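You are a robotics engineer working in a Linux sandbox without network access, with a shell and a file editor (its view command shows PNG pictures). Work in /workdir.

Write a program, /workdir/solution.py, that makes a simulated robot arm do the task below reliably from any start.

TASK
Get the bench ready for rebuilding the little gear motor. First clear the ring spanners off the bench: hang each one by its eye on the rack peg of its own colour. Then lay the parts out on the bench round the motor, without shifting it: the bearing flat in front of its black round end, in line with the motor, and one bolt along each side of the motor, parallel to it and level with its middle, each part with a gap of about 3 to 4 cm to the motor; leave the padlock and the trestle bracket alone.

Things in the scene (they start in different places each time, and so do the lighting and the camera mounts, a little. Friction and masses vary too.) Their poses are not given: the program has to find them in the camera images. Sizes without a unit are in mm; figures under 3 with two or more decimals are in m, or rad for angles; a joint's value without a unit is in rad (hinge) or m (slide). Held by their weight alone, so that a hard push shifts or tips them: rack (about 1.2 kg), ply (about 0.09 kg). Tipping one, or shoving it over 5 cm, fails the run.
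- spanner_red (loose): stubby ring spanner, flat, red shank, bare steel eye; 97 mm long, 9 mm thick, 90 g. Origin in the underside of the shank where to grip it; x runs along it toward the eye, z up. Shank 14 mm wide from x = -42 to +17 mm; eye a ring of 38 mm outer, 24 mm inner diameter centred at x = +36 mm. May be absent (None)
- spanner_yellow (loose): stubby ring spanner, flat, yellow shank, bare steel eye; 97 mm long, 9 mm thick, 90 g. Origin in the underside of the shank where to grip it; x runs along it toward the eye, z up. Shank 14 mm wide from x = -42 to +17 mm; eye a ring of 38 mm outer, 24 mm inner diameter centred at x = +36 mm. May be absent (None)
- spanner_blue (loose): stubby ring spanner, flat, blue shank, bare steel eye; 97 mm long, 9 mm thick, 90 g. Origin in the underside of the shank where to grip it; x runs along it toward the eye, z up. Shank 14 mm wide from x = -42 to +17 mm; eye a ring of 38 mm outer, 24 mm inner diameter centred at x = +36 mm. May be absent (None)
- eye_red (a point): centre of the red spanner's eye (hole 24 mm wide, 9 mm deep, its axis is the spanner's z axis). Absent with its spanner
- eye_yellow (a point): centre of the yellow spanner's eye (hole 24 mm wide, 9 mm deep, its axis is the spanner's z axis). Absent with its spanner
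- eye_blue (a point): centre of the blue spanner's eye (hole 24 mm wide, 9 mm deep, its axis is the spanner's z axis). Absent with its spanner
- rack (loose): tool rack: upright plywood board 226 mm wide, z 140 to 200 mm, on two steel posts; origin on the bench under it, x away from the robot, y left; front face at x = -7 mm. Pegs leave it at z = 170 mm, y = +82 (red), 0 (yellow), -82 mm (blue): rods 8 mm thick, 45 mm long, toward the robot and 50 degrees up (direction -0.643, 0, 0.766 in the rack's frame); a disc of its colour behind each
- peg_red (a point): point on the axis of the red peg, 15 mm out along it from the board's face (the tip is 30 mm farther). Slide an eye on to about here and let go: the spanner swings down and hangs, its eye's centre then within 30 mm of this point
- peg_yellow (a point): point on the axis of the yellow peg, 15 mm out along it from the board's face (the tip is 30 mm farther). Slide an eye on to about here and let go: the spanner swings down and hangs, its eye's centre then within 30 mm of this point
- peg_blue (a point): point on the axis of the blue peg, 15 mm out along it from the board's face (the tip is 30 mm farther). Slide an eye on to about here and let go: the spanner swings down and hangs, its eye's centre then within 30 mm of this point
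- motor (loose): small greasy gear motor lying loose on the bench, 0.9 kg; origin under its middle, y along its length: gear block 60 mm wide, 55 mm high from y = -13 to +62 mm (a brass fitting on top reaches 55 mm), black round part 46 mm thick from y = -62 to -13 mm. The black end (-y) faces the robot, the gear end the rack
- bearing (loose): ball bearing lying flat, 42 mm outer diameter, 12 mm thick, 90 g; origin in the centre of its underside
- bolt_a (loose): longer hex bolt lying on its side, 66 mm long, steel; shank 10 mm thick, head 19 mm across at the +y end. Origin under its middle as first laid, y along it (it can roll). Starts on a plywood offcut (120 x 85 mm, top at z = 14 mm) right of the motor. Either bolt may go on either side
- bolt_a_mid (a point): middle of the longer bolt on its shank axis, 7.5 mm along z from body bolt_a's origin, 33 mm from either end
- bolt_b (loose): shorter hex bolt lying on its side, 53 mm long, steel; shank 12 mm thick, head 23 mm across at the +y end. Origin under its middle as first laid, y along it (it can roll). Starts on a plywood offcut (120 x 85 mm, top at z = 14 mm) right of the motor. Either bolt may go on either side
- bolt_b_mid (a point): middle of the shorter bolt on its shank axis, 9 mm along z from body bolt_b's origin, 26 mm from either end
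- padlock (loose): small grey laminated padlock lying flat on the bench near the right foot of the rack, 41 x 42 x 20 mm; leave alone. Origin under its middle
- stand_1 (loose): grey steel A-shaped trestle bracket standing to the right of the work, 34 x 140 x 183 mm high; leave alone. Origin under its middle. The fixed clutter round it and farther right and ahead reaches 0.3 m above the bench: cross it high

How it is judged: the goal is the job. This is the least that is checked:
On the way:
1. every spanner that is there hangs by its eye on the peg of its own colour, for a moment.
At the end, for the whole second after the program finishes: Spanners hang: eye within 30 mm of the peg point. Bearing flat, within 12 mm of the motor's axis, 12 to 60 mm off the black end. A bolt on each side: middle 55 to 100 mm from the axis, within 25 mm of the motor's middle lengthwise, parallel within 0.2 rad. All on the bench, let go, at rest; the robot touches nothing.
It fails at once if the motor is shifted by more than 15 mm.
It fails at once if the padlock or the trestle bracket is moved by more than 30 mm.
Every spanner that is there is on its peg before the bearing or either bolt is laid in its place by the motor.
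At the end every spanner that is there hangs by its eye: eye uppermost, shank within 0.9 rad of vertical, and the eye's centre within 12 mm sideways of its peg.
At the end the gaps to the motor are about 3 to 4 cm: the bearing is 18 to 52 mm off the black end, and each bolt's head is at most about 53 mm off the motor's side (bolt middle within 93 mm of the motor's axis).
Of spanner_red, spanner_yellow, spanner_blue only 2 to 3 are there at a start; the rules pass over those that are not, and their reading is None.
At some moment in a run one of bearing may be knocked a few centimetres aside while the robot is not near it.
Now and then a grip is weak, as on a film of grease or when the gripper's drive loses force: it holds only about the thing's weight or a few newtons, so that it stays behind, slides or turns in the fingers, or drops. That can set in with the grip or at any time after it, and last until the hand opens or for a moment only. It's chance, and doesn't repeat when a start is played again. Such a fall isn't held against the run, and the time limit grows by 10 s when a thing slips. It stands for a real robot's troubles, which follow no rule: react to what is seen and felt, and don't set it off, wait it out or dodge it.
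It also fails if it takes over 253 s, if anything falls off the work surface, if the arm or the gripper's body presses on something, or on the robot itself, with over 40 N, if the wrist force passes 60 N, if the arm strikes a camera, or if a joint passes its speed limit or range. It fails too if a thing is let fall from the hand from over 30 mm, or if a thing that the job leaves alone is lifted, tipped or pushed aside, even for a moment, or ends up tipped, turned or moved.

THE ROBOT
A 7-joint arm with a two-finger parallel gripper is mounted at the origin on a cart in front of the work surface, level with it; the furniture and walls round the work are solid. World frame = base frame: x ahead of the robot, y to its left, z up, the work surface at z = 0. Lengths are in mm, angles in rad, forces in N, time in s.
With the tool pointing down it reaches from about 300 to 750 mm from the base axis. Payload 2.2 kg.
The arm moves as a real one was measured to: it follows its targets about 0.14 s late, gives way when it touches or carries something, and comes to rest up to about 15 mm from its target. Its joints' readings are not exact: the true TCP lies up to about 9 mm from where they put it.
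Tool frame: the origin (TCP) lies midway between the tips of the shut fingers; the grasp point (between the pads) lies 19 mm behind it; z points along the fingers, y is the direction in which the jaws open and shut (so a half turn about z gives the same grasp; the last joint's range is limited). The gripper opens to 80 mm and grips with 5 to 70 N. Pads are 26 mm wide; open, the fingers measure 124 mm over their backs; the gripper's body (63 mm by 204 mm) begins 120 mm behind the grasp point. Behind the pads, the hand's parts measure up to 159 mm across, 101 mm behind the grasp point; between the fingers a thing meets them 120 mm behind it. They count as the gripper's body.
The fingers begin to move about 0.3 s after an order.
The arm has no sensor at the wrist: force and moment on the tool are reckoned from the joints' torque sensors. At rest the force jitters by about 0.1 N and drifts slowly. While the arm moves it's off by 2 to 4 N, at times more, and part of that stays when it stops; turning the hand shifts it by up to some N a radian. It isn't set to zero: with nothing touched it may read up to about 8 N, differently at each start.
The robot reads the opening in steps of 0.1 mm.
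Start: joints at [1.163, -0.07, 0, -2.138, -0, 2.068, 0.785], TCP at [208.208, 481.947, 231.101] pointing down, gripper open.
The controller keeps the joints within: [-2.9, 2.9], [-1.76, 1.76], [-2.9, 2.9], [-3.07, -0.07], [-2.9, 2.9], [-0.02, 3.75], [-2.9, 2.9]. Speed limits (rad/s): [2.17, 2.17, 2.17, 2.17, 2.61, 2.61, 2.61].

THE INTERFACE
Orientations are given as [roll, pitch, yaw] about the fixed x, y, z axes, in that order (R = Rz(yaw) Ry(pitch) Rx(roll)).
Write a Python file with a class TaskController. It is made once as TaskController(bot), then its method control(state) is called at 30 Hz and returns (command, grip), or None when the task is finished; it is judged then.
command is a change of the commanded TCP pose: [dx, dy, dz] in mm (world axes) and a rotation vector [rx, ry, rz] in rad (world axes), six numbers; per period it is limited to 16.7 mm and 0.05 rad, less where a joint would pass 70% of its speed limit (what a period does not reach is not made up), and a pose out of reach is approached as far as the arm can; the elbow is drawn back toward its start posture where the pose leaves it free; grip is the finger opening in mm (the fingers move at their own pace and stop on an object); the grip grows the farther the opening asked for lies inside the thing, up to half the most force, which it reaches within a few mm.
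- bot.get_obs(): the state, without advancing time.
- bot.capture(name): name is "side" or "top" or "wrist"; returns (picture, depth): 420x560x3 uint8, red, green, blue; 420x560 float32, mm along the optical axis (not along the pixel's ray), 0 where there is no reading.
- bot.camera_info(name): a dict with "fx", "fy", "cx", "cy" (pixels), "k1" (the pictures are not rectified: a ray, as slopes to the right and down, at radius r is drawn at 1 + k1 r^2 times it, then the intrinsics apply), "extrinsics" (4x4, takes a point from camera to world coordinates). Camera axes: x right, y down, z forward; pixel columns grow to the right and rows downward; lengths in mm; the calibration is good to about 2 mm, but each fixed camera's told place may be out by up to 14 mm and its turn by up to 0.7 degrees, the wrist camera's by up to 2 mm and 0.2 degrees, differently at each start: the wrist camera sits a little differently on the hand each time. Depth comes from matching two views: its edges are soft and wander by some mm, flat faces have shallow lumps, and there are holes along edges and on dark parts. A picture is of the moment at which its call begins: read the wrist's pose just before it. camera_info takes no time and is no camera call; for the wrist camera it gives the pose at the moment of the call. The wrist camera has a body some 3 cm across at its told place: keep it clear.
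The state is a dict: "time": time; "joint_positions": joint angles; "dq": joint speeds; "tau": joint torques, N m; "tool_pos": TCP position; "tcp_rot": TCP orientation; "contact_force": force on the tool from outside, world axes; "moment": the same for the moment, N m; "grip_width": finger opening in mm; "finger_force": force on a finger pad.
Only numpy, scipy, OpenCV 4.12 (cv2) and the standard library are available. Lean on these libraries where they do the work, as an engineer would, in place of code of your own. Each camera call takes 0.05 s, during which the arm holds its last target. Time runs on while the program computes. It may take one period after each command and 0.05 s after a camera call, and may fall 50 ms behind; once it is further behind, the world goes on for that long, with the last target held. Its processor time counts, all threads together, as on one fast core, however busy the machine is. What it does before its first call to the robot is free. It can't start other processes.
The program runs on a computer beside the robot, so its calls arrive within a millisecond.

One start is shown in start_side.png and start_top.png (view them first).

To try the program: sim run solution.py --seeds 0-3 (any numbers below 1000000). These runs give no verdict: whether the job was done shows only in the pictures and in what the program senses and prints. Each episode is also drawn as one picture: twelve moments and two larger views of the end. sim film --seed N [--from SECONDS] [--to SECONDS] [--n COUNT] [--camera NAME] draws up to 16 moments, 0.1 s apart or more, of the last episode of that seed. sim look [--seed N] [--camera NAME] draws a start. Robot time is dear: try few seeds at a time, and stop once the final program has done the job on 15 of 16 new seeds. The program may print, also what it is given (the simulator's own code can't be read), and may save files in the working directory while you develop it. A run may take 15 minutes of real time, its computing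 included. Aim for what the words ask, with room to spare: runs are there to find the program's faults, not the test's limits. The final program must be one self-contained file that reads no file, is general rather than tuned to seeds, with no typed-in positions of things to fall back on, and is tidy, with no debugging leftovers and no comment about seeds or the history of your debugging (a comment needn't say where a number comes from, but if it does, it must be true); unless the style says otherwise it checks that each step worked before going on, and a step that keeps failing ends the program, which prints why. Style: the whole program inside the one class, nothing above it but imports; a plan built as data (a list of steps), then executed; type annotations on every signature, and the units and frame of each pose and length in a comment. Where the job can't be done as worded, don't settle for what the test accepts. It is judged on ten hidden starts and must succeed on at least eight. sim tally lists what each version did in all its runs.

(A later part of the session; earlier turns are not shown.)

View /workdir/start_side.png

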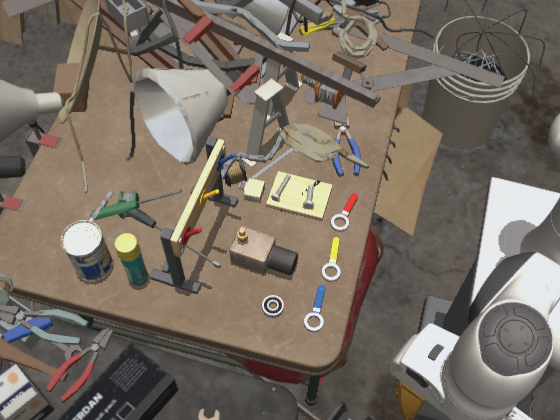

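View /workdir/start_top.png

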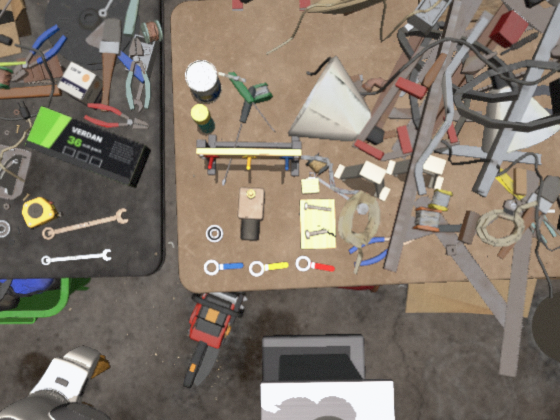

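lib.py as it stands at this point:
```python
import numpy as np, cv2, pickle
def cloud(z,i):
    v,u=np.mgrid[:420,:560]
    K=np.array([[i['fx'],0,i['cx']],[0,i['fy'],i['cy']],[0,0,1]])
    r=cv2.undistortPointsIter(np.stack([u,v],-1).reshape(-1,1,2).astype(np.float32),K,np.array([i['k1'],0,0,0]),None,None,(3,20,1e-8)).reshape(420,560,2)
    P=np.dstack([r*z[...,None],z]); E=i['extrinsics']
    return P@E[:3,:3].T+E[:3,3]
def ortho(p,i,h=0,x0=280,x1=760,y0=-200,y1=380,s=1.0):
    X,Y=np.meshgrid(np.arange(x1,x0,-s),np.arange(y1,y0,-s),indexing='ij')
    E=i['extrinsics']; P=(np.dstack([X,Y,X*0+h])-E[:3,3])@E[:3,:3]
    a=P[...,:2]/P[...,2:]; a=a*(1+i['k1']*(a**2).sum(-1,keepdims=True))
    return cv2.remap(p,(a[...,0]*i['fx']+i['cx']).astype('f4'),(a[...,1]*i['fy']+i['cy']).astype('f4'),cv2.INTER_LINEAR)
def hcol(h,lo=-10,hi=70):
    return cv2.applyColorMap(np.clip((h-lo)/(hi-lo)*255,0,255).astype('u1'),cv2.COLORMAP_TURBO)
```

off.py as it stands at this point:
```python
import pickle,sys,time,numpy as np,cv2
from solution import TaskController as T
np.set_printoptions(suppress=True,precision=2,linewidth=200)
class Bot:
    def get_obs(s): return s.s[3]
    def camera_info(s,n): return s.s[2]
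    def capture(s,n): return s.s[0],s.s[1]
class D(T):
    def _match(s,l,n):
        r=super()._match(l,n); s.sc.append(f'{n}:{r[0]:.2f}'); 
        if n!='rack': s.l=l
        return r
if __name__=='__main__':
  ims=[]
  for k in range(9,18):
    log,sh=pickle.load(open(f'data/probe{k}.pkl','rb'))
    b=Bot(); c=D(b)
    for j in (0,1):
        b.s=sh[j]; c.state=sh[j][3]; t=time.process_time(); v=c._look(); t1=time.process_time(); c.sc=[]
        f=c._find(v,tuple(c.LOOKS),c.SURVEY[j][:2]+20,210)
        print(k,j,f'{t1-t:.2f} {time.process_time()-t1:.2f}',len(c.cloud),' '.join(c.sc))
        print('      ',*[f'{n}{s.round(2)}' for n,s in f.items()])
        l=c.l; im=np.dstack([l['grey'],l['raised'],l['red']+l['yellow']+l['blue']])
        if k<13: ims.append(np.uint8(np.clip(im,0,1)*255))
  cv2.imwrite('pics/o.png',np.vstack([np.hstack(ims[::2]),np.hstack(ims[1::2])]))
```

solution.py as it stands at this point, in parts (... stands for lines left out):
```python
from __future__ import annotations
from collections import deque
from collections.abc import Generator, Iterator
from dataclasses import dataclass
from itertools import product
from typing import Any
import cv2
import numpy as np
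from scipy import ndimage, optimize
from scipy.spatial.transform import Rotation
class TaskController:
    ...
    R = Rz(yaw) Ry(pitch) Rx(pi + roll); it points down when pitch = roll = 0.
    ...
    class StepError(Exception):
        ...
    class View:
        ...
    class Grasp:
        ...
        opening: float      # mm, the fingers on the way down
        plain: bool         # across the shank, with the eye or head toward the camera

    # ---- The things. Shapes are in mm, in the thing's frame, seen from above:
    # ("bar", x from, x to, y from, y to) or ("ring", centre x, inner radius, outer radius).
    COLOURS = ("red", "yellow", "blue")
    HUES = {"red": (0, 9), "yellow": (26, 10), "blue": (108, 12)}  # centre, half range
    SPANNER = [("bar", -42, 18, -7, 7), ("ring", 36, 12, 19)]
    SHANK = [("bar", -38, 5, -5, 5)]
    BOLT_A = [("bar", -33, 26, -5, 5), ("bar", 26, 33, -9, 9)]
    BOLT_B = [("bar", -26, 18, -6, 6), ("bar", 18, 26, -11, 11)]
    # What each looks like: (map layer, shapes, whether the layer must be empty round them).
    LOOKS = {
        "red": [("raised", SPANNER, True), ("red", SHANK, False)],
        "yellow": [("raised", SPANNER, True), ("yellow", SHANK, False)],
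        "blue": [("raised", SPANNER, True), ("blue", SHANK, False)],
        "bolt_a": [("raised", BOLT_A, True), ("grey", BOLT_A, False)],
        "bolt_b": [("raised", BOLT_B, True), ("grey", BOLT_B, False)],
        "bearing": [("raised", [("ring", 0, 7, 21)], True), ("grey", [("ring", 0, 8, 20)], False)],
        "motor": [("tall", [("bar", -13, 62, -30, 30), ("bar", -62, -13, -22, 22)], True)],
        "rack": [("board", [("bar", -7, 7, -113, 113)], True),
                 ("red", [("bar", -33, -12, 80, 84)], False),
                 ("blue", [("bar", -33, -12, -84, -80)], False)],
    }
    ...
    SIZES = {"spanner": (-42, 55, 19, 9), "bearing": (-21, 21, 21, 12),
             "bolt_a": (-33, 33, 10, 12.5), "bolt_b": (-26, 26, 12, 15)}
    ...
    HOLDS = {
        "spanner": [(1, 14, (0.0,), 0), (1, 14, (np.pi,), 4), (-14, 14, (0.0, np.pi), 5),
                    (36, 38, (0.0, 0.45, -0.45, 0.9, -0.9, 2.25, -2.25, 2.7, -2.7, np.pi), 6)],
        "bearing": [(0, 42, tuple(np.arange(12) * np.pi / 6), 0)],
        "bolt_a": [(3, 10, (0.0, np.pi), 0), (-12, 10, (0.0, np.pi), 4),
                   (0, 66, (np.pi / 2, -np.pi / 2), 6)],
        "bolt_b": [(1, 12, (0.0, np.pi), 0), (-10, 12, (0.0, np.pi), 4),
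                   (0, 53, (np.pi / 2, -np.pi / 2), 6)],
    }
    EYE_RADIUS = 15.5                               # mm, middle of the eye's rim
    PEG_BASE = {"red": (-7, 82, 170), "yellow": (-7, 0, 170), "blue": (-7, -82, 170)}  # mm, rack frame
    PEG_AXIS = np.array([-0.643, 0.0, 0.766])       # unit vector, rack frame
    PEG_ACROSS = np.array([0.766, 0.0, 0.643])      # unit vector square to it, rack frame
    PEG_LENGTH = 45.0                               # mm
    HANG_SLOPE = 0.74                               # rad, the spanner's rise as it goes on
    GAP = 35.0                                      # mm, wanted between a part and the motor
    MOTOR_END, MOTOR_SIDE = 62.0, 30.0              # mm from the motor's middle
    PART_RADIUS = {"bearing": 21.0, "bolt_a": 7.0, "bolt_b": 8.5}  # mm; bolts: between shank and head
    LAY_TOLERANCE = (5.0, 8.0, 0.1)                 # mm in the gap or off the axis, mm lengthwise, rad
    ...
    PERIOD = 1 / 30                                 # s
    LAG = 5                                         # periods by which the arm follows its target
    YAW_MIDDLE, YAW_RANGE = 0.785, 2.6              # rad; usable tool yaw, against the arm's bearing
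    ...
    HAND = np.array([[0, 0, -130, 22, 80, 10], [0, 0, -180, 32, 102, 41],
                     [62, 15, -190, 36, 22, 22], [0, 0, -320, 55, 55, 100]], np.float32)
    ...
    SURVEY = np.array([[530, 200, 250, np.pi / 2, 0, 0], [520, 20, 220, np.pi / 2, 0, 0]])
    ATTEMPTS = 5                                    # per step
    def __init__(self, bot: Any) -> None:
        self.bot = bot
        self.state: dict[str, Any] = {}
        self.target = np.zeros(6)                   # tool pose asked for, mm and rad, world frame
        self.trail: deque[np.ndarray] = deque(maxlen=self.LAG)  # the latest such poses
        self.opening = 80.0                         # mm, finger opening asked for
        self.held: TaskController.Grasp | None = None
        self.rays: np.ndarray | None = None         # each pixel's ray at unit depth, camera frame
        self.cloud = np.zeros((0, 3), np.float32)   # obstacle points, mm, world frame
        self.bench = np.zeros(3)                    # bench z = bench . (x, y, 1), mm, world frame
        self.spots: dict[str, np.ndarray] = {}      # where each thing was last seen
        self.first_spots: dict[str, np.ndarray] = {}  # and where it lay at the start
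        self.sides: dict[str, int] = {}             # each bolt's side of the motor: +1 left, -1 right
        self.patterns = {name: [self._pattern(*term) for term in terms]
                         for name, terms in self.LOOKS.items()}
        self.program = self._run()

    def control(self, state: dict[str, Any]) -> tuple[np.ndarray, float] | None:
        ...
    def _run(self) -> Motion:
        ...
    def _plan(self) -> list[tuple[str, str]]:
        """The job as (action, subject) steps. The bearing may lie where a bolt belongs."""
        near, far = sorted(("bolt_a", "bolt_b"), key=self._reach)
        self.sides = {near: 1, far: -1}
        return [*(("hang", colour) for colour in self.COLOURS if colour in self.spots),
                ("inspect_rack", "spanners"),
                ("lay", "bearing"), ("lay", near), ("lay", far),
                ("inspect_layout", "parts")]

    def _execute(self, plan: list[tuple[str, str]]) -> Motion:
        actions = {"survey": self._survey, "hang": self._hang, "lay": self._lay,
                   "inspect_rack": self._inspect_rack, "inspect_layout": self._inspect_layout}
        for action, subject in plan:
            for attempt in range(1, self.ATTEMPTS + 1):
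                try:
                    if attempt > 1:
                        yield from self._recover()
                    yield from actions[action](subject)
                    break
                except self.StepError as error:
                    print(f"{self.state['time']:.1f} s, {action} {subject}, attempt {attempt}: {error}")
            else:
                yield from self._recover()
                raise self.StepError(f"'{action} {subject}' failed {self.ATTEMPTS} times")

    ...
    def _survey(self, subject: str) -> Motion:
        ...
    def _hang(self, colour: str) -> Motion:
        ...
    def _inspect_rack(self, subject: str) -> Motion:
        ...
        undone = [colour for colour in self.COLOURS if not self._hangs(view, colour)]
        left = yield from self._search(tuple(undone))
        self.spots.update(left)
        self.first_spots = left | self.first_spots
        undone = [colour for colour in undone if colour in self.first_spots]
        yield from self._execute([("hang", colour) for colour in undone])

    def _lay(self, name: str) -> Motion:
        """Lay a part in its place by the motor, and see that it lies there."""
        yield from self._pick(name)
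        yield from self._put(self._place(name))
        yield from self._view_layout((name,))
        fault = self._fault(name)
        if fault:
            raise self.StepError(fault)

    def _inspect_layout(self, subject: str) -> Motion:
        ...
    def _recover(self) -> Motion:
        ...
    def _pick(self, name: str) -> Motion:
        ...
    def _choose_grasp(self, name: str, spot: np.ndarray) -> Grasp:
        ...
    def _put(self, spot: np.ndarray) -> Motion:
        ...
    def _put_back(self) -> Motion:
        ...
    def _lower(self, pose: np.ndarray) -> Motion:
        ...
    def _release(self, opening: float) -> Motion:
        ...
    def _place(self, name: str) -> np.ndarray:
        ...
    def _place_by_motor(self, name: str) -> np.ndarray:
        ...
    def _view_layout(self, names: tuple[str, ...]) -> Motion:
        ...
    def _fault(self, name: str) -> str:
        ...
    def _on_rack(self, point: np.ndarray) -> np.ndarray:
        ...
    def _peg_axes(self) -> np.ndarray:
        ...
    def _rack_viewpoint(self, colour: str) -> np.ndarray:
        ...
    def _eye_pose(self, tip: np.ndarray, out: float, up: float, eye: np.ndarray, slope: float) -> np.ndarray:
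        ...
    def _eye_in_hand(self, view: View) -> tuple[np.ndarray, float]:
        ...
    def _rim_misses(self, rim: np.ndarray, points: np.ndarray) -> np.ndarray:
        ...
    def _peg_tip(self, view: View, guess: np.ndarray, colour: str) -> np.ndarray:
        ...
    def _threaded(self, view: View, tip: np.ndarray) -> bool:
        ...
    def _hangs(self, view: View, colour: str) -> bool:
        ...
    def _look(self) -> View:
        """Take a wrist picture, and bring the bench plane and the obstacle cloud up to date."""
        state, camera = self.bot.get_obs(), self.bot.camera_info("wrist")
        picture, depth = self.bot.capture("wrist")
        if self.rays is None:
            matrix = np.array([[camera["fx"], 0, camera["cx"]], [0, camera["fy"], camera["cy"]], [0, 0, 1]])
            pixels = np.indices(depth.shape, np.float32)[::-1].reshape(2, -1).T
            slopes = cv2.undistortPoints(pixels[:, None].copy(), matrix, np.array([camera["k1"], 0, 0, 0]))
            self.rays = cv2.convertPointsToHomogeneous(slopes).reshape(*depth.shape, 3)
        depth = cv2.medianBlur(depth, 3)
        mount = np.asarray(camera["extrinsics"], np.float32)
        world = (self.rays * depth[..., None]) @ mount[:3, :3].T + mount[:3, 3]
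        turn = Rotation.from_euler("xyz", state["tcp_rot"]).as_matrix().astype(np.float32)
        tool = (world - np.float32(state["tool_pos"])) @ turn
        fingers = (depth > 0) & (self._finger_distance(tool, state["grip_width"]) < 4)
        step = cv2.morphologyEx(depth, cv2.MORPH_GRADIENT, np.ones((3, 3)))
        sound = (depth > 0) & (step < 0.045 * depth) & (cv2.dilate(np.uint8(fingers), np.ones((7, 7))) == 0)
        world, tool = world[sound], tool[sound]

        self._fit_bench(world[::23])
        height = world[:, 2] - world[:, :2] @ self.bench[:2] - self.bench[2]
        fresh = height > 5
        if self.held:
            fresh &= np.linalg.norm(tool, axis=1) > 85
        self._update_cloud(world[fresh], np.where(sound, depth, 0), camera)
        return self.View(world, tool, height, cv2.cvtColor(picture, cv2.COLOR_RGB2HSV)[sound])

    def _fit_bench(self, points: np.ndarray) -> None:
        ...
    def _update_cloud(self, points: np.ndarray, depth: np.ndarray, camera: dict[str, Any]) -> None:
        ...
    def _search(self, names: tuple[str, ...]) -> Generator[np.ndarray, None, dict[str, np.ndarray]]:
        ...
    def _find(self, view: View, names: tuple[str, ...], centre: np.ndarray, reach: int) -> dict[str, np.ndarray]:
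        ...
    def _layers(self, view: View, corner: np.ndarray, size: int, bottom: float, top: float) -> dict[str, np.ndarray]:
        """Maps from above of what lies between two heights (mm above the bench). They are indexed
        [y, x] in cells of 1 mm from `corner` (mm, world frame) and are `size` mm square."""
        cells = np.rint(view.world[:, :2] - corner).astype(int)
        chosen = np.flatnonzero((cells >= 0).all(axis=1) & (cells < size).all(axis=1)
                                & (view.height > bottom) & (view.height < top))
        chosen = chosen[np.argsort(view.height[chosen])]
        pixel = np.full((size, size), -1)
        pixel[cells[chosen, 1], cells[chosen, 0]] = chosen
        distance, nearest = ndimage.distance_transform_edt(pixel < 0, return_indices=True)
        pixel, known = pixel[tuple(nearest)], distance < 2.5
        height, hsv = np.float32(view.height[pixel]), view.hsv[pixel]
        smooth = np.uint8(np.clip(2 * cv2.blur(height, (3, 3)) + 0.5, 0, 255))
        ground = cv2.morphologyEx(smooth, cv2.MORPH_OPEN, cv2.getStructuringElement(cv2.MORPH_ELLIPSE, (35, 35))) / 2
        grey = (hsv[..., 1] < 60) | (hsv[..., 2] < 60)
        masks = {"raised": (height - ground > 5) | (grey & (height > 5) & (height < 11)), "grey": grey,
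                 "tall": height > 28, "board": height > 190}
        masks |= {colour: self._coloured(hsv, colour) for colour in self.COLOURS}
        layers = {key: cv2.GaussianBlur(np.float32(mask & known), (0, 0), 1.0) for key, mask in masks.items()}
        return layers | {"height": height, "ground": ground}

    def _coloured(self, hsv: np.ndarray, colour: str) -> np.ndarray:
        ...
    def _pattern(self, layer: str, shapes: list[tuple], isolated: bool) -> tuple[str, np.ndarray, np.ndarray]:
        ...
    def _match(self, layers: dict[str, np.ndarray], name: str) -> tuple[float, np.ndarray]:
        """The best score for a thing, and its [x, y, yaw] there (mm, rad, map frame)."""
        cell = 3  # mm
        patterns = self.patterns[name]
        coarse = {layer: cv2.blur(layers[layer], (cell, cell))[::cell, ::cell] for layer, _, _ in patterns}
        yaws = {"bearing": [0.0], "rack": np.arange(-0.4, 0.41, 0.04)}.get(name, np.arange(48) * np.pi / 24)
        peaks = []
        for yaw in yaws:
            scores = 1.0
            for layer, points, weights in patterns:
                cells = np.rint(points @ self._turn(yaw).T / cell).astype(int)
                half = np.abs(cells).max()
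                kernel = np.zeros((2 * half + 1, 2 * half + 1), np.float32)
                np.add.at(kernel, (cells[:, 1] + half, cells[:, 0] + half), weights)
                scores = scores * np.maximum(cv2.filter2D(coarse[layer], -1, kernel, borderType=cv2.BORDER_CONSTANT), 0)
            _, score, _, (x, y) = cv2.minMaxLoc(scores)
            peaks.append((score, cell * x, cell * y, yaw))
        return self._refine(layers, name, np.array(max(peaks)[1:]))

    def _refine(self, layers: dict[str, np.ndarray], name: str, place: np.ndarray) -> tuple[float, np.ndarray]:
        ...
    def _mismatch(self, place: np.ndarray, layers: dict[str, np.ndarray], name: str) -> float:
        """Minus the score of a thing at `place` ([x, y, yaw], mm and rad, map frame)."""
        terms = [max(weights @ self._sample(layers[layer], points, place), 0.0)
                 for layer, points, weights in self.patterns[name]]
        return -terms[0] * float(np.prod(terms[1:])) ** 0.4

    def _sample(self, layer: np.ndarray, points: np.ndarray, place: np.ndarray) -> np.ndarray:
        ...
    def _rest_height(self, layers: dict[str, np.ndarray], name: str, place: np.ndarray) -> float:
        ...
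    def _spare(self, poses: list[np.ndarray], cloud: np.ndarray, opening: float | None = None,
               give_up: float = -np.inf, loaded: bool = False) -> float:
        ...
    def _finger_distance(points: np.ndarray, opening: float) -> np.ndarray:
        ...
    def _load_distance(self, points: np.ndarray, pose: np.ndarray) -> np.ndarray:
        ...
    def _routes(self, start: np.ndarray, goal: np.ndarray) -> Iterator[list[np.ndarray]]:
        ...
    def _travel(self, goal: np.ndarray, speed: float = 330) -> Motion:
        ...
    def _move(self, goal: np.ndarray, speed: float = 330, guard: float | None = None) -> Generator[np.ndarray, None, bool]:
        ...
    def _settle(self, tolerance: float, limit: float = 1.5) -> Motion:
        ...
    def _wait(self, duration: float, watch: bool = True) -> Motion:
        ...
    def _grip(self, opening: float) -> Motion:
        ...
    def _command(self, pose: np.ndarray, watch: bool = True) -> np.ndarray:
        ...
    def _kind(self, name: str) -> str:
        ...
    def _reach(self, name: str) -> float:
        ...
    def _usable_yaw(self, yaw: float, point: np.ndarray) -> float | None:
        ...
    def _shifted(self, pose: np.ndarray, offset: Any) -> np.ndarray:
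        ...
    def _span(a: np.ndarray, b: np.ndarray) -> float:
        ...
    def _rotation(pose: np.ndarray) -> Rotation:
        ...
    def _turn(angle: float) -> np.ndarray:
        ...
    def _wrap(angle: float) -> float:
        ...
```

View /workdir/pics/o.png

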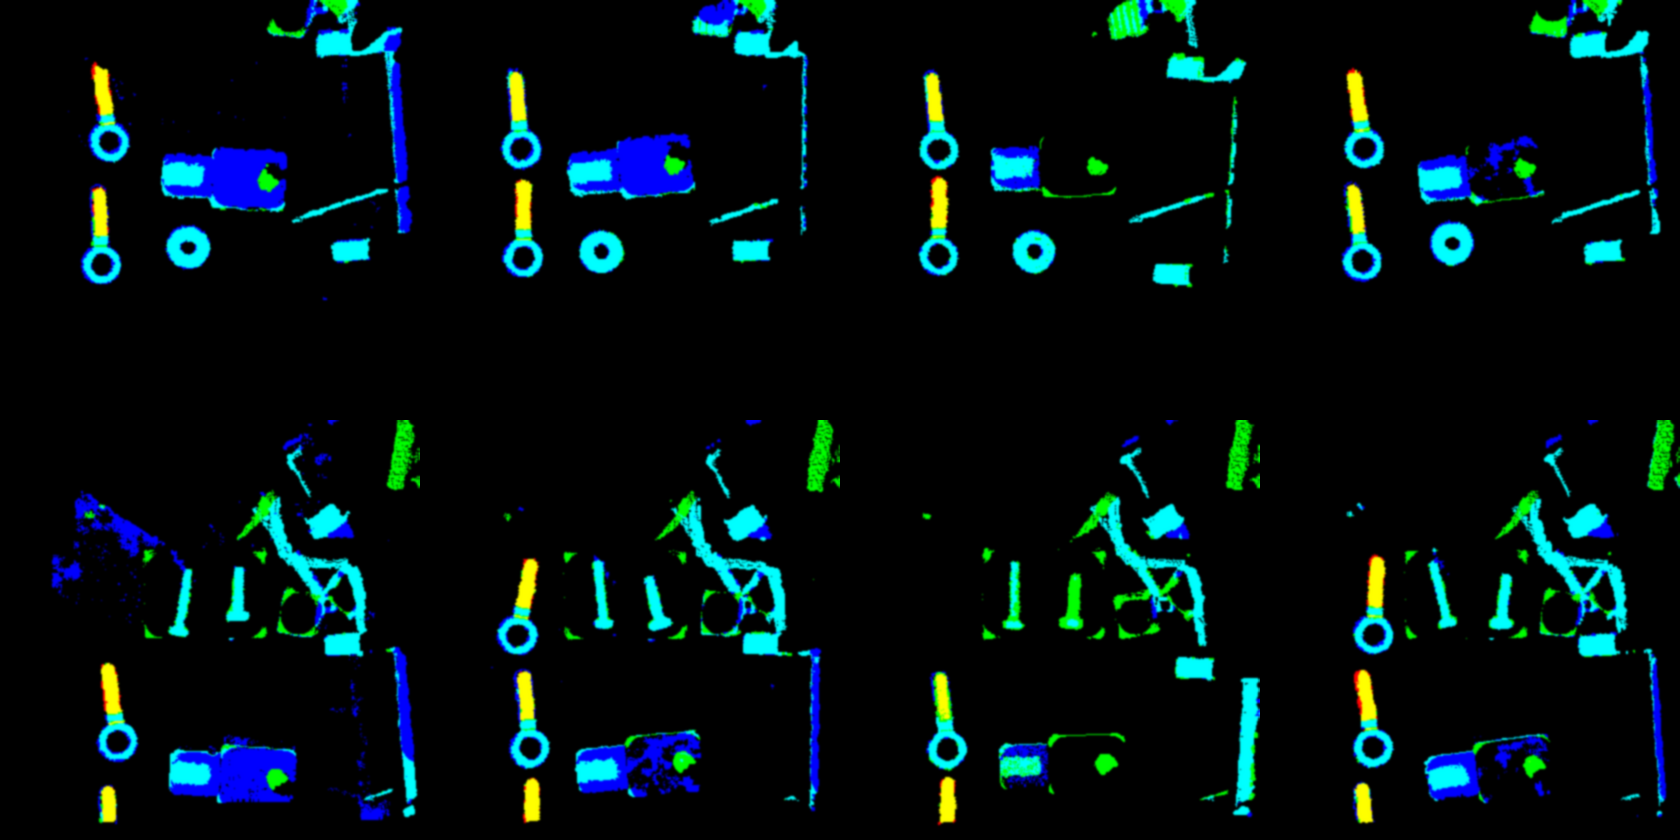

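```bash
cd /workdir; python3 - <<'E'
import pickle,numpy as np
from lib import *
for k in range(9,18):
    log,sh=pickle.load(open(f'data/probe{k}.pkl','rb'))
    p,z,i,st=sh[0]; P=cloud(z,i); m=(z>0)&(abs(P[...,2])<6)
    c=np.median(p[m],0); r=(z>0)&(P[...,2]>7)&(P[...,2]<14)&(P[...,0]<470)&(P[...,0]>400)&(p.min(-1)>120)
    w=np.median(p[r],0); print(c,c/c[1],w,(c/w/(c/w)[1]).round(2))
s=open('solution.py').read()
def rep(a,b):
    global s
    assert s.count(a)==1,(a,s.count(a)); s=s.replace(a,b)
rep('''    SHANK = [("bar", -38, 5, -5, 5)]
''','''    SHANK = [("bar", -38, 5, -5, 5)]
    RIM = [("ring", 36, 13, 18)]
''')
for c in ('red','yellow','blue'):
    rep(f'("{c}", SHANK, False)]',f'("{c}", SHANK, False), ("grey", RIM, False)]')
rep('''("grey", BOLT_A, False)],''','''("grey", BOLT_A, False),
                   ("raised", [("bar", 27, 32, -8, -5), ("bar", 27, 32, 5, 8)], False),
                   ("bare", [("bar", -42, -37, -4, 4), ("bar", 37, 42, -4, 4)], False)],''')
rep('''("grey", BOLT_B, False)],''','''("grey", BOLT_B, False),
                   ("raised", [("bar", 19, 25, -10, -6), ("bar", 19, 25, 6, 10)], False),
                   ("bare", [("bar", -35, -30, -4, 4), ("bar", 30, 35, -4, 4)], False)],''')
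rep('''        masks |= {colour''','''        masks["bare"] = ~masks["raised"]
        masks |= {colour''')
rep('''        return self.View(world, tool, height, cv2.cvtColor(picture, cv2.COLOR_RGB2HSV)[sound])
''','''        colours = picture[sound]
        if self.gains is None:
            bench_colour = np.median(colours[np.abs(height) < 2], axis=0)
            self.gains = self.BENCH_TINT * bench_colour.max() / bench_colour
            self.gains /= self.gains.max()
        balanced = np.uint8(colours * self.gains)[None]
        return self.View(world, tool, height, cv2.cvtColor(balanced, cv2.COLOR_RGB2HSV)[0])
''')
rep('''        self.cloud = np.zeros''','''        self.gains: np.ndarray | None = None        # red, green and blue gains that undo the light's tint
        self.cloud = np.zeros''')
rep('''    SPANNER = [''','''    BENCH_TINT = np.array([1.18, 1.0, 0.84])        # the bench's red, green and blue in white light
    SPANNER = [''')
rep('''        return self._refine(layers, name, np.array(max(peaks)[1:]))
''','''        starts: list[np.ndarray] = []
        for peak in sorted(peaks, reverse=True):
            place = np.array(peak[1:])
            if peak[0] >= 0.6 * max(peaks)[0] and all(np.linalg.norm((place - other) * [1, 1, 30]) > 15 for other in starts):
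                starts.append(place)
        fits = [self._refine(layers, name, place) for place in starts[:3]]
        return fits[int(np.argmax([score for score, _ in fits]))]
''')
rep('''            scores = 1.0
            for layer, points, weights in patterns:''','''            terms = []
            for layer, points, weights in patterns:''')
rep('''                scores = scores * np.maximum(cv2.filter2D(coarse[layer], -1, kernel, borderType=cv2.BORDER_CONSTANT), 0)
            _, score, _, (x, y) = cv2.minMaxLoc(scores)''','''                terms.append(cv2.filter2D(coarse[layer], -1, kernel, borderType=cv2.BORDER_CONSTANT))
            _, score, _, (x, y) = cv2.minMaxLoc(self._score(np.array(terms)))''')
rep('''        terms = [max(weights @ self._sample(layers[layer], points, place), 0.0)
                 for layer, points, weights in self.patterns[name]]
        return -terms[0] * float(np.prod(terms[1:])) ** 0.4
''','''        return -float(self._score(np.array([weights @ self._sample(layers[layer], points, place)
                                            for layer, points, weights in self.patterns[name]])))

    @staticmethod
    def _score(terms: np.ndarray) -> np.ndarray:
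        """One score from those of a thing's looks: its outline counts most, but all must be there."""
        terms = np.maximum(terms, 0)
        return terms[0] * np.prod(terms[1:], axis=0) ** 0.4
''')
rep('''                ("inspect_rack", "spanners"),
''','''                ("inspect_rack", "spanners"), ("measure", "motor"),
''')
rep('''"lay": self._lay,
''','''"measure": self._measure, "lay": self._lay,
''')
rep('''    def _lay(self''','''    def _measure(self, subject: str) -> Motion:
        """Take a close look at the motor, and at the bearing in case it has been knocked."""
        yield from self._view_layout(("bearing",))

    def _lay(self''')
open('solution.py','w').write(s)
E
OMP_NUM_THREADS=1 OPENBLAS_NUM_THREADS=1 python3 off.py
```

View /workdir/pics/o.png

```text
[124. 107.  88.] [1.1588785  1.         0.82242991] [215. 210. 200.] [1.13 1.   0.86]
[159. 135. 111.] [1.17777778 1.         0.82222222] [210. 192. 191.] [1.08 1.   0.83]
[152. 125.  98.] [1.216 1.    0.784] [226. 218. 197.] [1.17 1.   0.87]
[129. 109.  88.] [1.18348624 1.         0.80733945] [217. 206. 191.] [1.12 1.   0.87]
[159. 134. 107.] [1.18656716 1.         0.79850746] [210. 205. 217.] [1.16 1.   0.75]
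[174. 145. 113.] [1.2        1.         0.77931034] [251. 248. 225.] [1.19 1.   0.86]
[136. 116.  94.] [1.17241379 1.         0.81034483] [214. 200. 195.] [1.1  1.   0.83]
[156. 131. 106.] [1.19083969 1.         0.80916031] [165. 160. 149.] [1.15 1.   0.87]
[171. 139. 108.] [1.23021583 1.         0.77697842] [226.  196.5 182. ] [1.07 1.   0.84]
9 0 0.09 2.52 5253 red:0.00 yellow:0.82 blue:0.82 bolt_a:0.43 bolt_b:0.48 bearing:0.88 motor:0.84 rack:0.74
       yellow[444.62 116.48   2.13   1.44] blue[440.05 238.5    1.62   1.53] bearing[527.93 257.11   2.14   0.04] motor[563.6  187.68   2.66   0.06] rack[687.68 160.03   3.6   -0.08]
9 1 0.06 2.50 9223 red:0.00 yellow:0.85 blue:0.45 bolt_a:0.79 bolt_b:0.81 bearing:0.43 motor:0.74 rack:0.00
       yellow[442.78 115.51   1.03   1.43] bolt_a[512.97  12.1   15.53   1.73] bolt_b[567.5    3.51  15.87   1.57] motor[561.92 184.14   1.24   0.04]
10 0 0.08 1.56 5040 red:0.85 yellow:0.00 blue:0.85 bolt_a:0.42 bolt_b:0.50 bearing:0.89 motor:0.80 rack:0.76
       red[443.44 231.5    2.57   1.57] blue[438.09 122.92   2.97   1.49] bearing[521.47 261.49   3.08  -0.  ] motor[550.09 177.94   3.66  -0.11] rack[675.82 160.61   4.76   0.01]
10 1 0.03 2.06 9104 red:0.67 yellow:0.85 blue:0.84 bolt_a:0.78 bolt_b:0.82 bearing:0.47 motor:0.89 rack:0.00
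       red[441.03 193.42   1.41  -1.6 ] yellow[433.84   9.79   2.56   1.76] blue[436.71 122.15   1.84   1.48] bolt_a[510.56   4.52  16.59   1.47] bolt_b[564.31  12.22  16.89   1.33] motor[548.7  175.43   2.22  -0.09]
11 0 0.09 2.09 5006 red:0.84 yellow:0.00 blue:0.86 bolt_a:0.45 bolt_b:0.47 bearing:0.87 motor:0.84 rack:0.57
       red[438.66 229.5    1.11   1.58] blue[434.9  124.11   1.51   1.47] bearing[533.58 261.32   1.81   0.04] motor[552.95 176.86   2.32  -0.04] rack[683.1  182.55   3.43   0.06]
11 1 0.03 1.64 9087 red:0.69 yellow:0.00 blue:0.85 bolt_a:0.76 bolt_b:0.79 bearing:0.49 motor:0.87 rack:0.00
       red[436.69 194.54  -0.02  -1.58] blue[433.49 123.5    0.43   1.48] bolt_a[503.83   5.44  15.23   1.6 ] bolt_b[563.17  11.22  15.63   1.66] motor[551.97 174.33   0.96  -0.02]
12 0 0.07 1.80 5205 red:0.85 yellow:0.00 blue:0.83 bolt_a:0.43 bolt_b:0.50 bearing:0.88 motor:0.82 rack:0.76
       red[438.95 122.97   1.01   1.43] blue[437.24 235.39   0.62   1.43] bearing[531.88 253.07   1.61   0.05] motor[560.57 183.15   2.16  -0.15] rack[680.08 160.77   3.57  -0.07]
12 1 0.04 1.74 9264 red:0.84 yellow:0.85 blue:0.53 bolt_a:0.79 bolt_b:0.80 bearing:0.47 motor:0.88 rack:0.00
       red[437.92 121.71   0.01   1.43] yellow[445.18   8.63   0.73   1.62] bolt_a[510.29   3.79  14.88   1.33] bolt_b[572.96  11.26  15.94   1.68] motor[559.16 180.61   0.83  -0.12]
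13 0 0.06 1.71 5032 red:0.76 yellow:0.00 blue:0.84 bolt_a:0.41 bolt_b:0.48 bearing:0.88 motor:0.84 rack:0.74
       red[443.5  120.48  -0.85   1.57] blue[442.79 230.8   -1.33   1.74] bearing[521.08 260.56  -0.77   0.04] motor[552.9  189.83  -0.18  -0.04] rack[678.61 167.32   1.03  -0.05]
13 1 0.04 1.46 9035 red:0.84 yellow:0.00 blue:0.57 bolt_a:0.68 bolt_b:0.82 bearing:0.48 motor:0.77 rack:0.00
       red[442.1  118.82  -1.93   1.59] blue[443.54 190.65  -2.4   -1.61] bolt_a[571.73  13.16  13.25   1.23] bolt_b[511.5   15.54  12.78   1.57] motor[550.9  186.64  -1.57  -0.06]
14 0 0.05 1.41 5049 red:0.00 yellow:0.38 blue:0.84 bolt_a:0.44 bolt_b:0.46 bearing:0.88 motor:0.82 rack:0.76
       blue[446.8  232.36   0.08   1.64] bearing[517.61 260.7    0.68   0.03] motor[558.64 180.75   1.34  -0.15] rack[690.73 161.49   2.7    0.04]
14 1 0.03 1.39 8837 red:0.01 yellow:0.85 blue:0.63 bolt_a:0.82 bolt_b:0.85 bearing:0.47 motor:0.88 rack:0.00
       yellow[445.05 121.64  -0.51   1.58] blue[446.3  193.44  -0.9   -1.61] bolt_a[567.81  15.09  14.61   1.8 ] bolt_b[511.46   7.68  14.18   1.93] motor[557.36 178.61   0.11  -0.14]
15 0 0.05 1.42 5082 red:0.86 yellow:0.00 blue:0.83 bolt_a:0.43 bolt_b:0.47 bearing:0.88 motor:0.81 rack:0.77
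       red[431.86 126.79   3.04   1.7 ] blue[442.69 231.47   2.67   1.54] bearing[524.81 259.52   3.25   0.07] motor[566.45 181.77   3.95  -0.05] rack[685.72 163.5    5.04  -0.02]
15 1 0.03 1.42 9065 red:0.85 yellow:0.85 blue:0.56 bolt_a:0.76 bolt_b:0.81 bearing:0.46 motor:0.87 rack:0.00
       red[430.68 125.91   1.87   1.72] yellow[430.78   4.76   2.69   1.68] blue[435.72 195.79   1.43  -1.85] bolt_a[567.3    8.98  17.1    1.63] bolt_b[512.32   5.03  16.75   1.52] motor[565.61 179.62   2.44  -0.05]
16 0 0.05 1.67 5025 red:0.85 yellow:0.00 blue:0.83 bolt_a:0.42 bolt_b:0.48 bearing:0.89 motor:0.81 rack:0.73
       red[443.5  234.16   0.04   1.48] blue[434.97 120.77   0.56   1.77] bearing[514.52 250.46   0.68  -0.  ] motor[553.94 187.08   1.42   0.08] rack[686.96 182.71   2.81  -0.05]
16 1 0.04 2.14 8953 red:0.59 yellow:0.84 blue:0.85 bolt_a:0.78 bolt_b:0.79 bearing:0.49 motor:0.74 rack:0.00
       red[434.15 190.71  -1.15  -1.79] yellow[444.29  10.25   0.3    1.59] blue[433.27 120.45  -0.63   1.77] bolt_a[511.52  11.48  14.38   1.57] bolt_b[565.78   2.59  14.92   1.72] motor[552.19 184.54  -0.08   0.08]
17 0 0.05 1.45 5074 red:0.83 yellow:0.00 blue:0.83 bolt_a:0.42 bolt_b:0.47 bearing:0.89 motor:0.82 rack:0.74
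       red[433.62 234.99   0.84   1.47] blue[434.08 119.18   1.3    1.62] bearing[520.54 250.5    1.76  -0.  ] motor[564.18 176.4    2.55  -0.05] rack[680.45 185.43   3.82   0.04]
17 1 0.03 1.45 9197 red:0.59 yellow:0.86 blue:0.87 bolt_a:0.77 bolt_b:0.81 bearing:0.47 motor:0.86 rack:0.00
       red[430.48 189.91  -0.18  -1.57] yellow[433.63   8.43   0.99   1.54] blue[432.87 117.94   0.3    1.63] bolt_a[565.54   4.2   15.82   1.64] bolt_b[506.33  11.64  15.19   1.25] motor[563.   173.8    1.23  -0.03]
```

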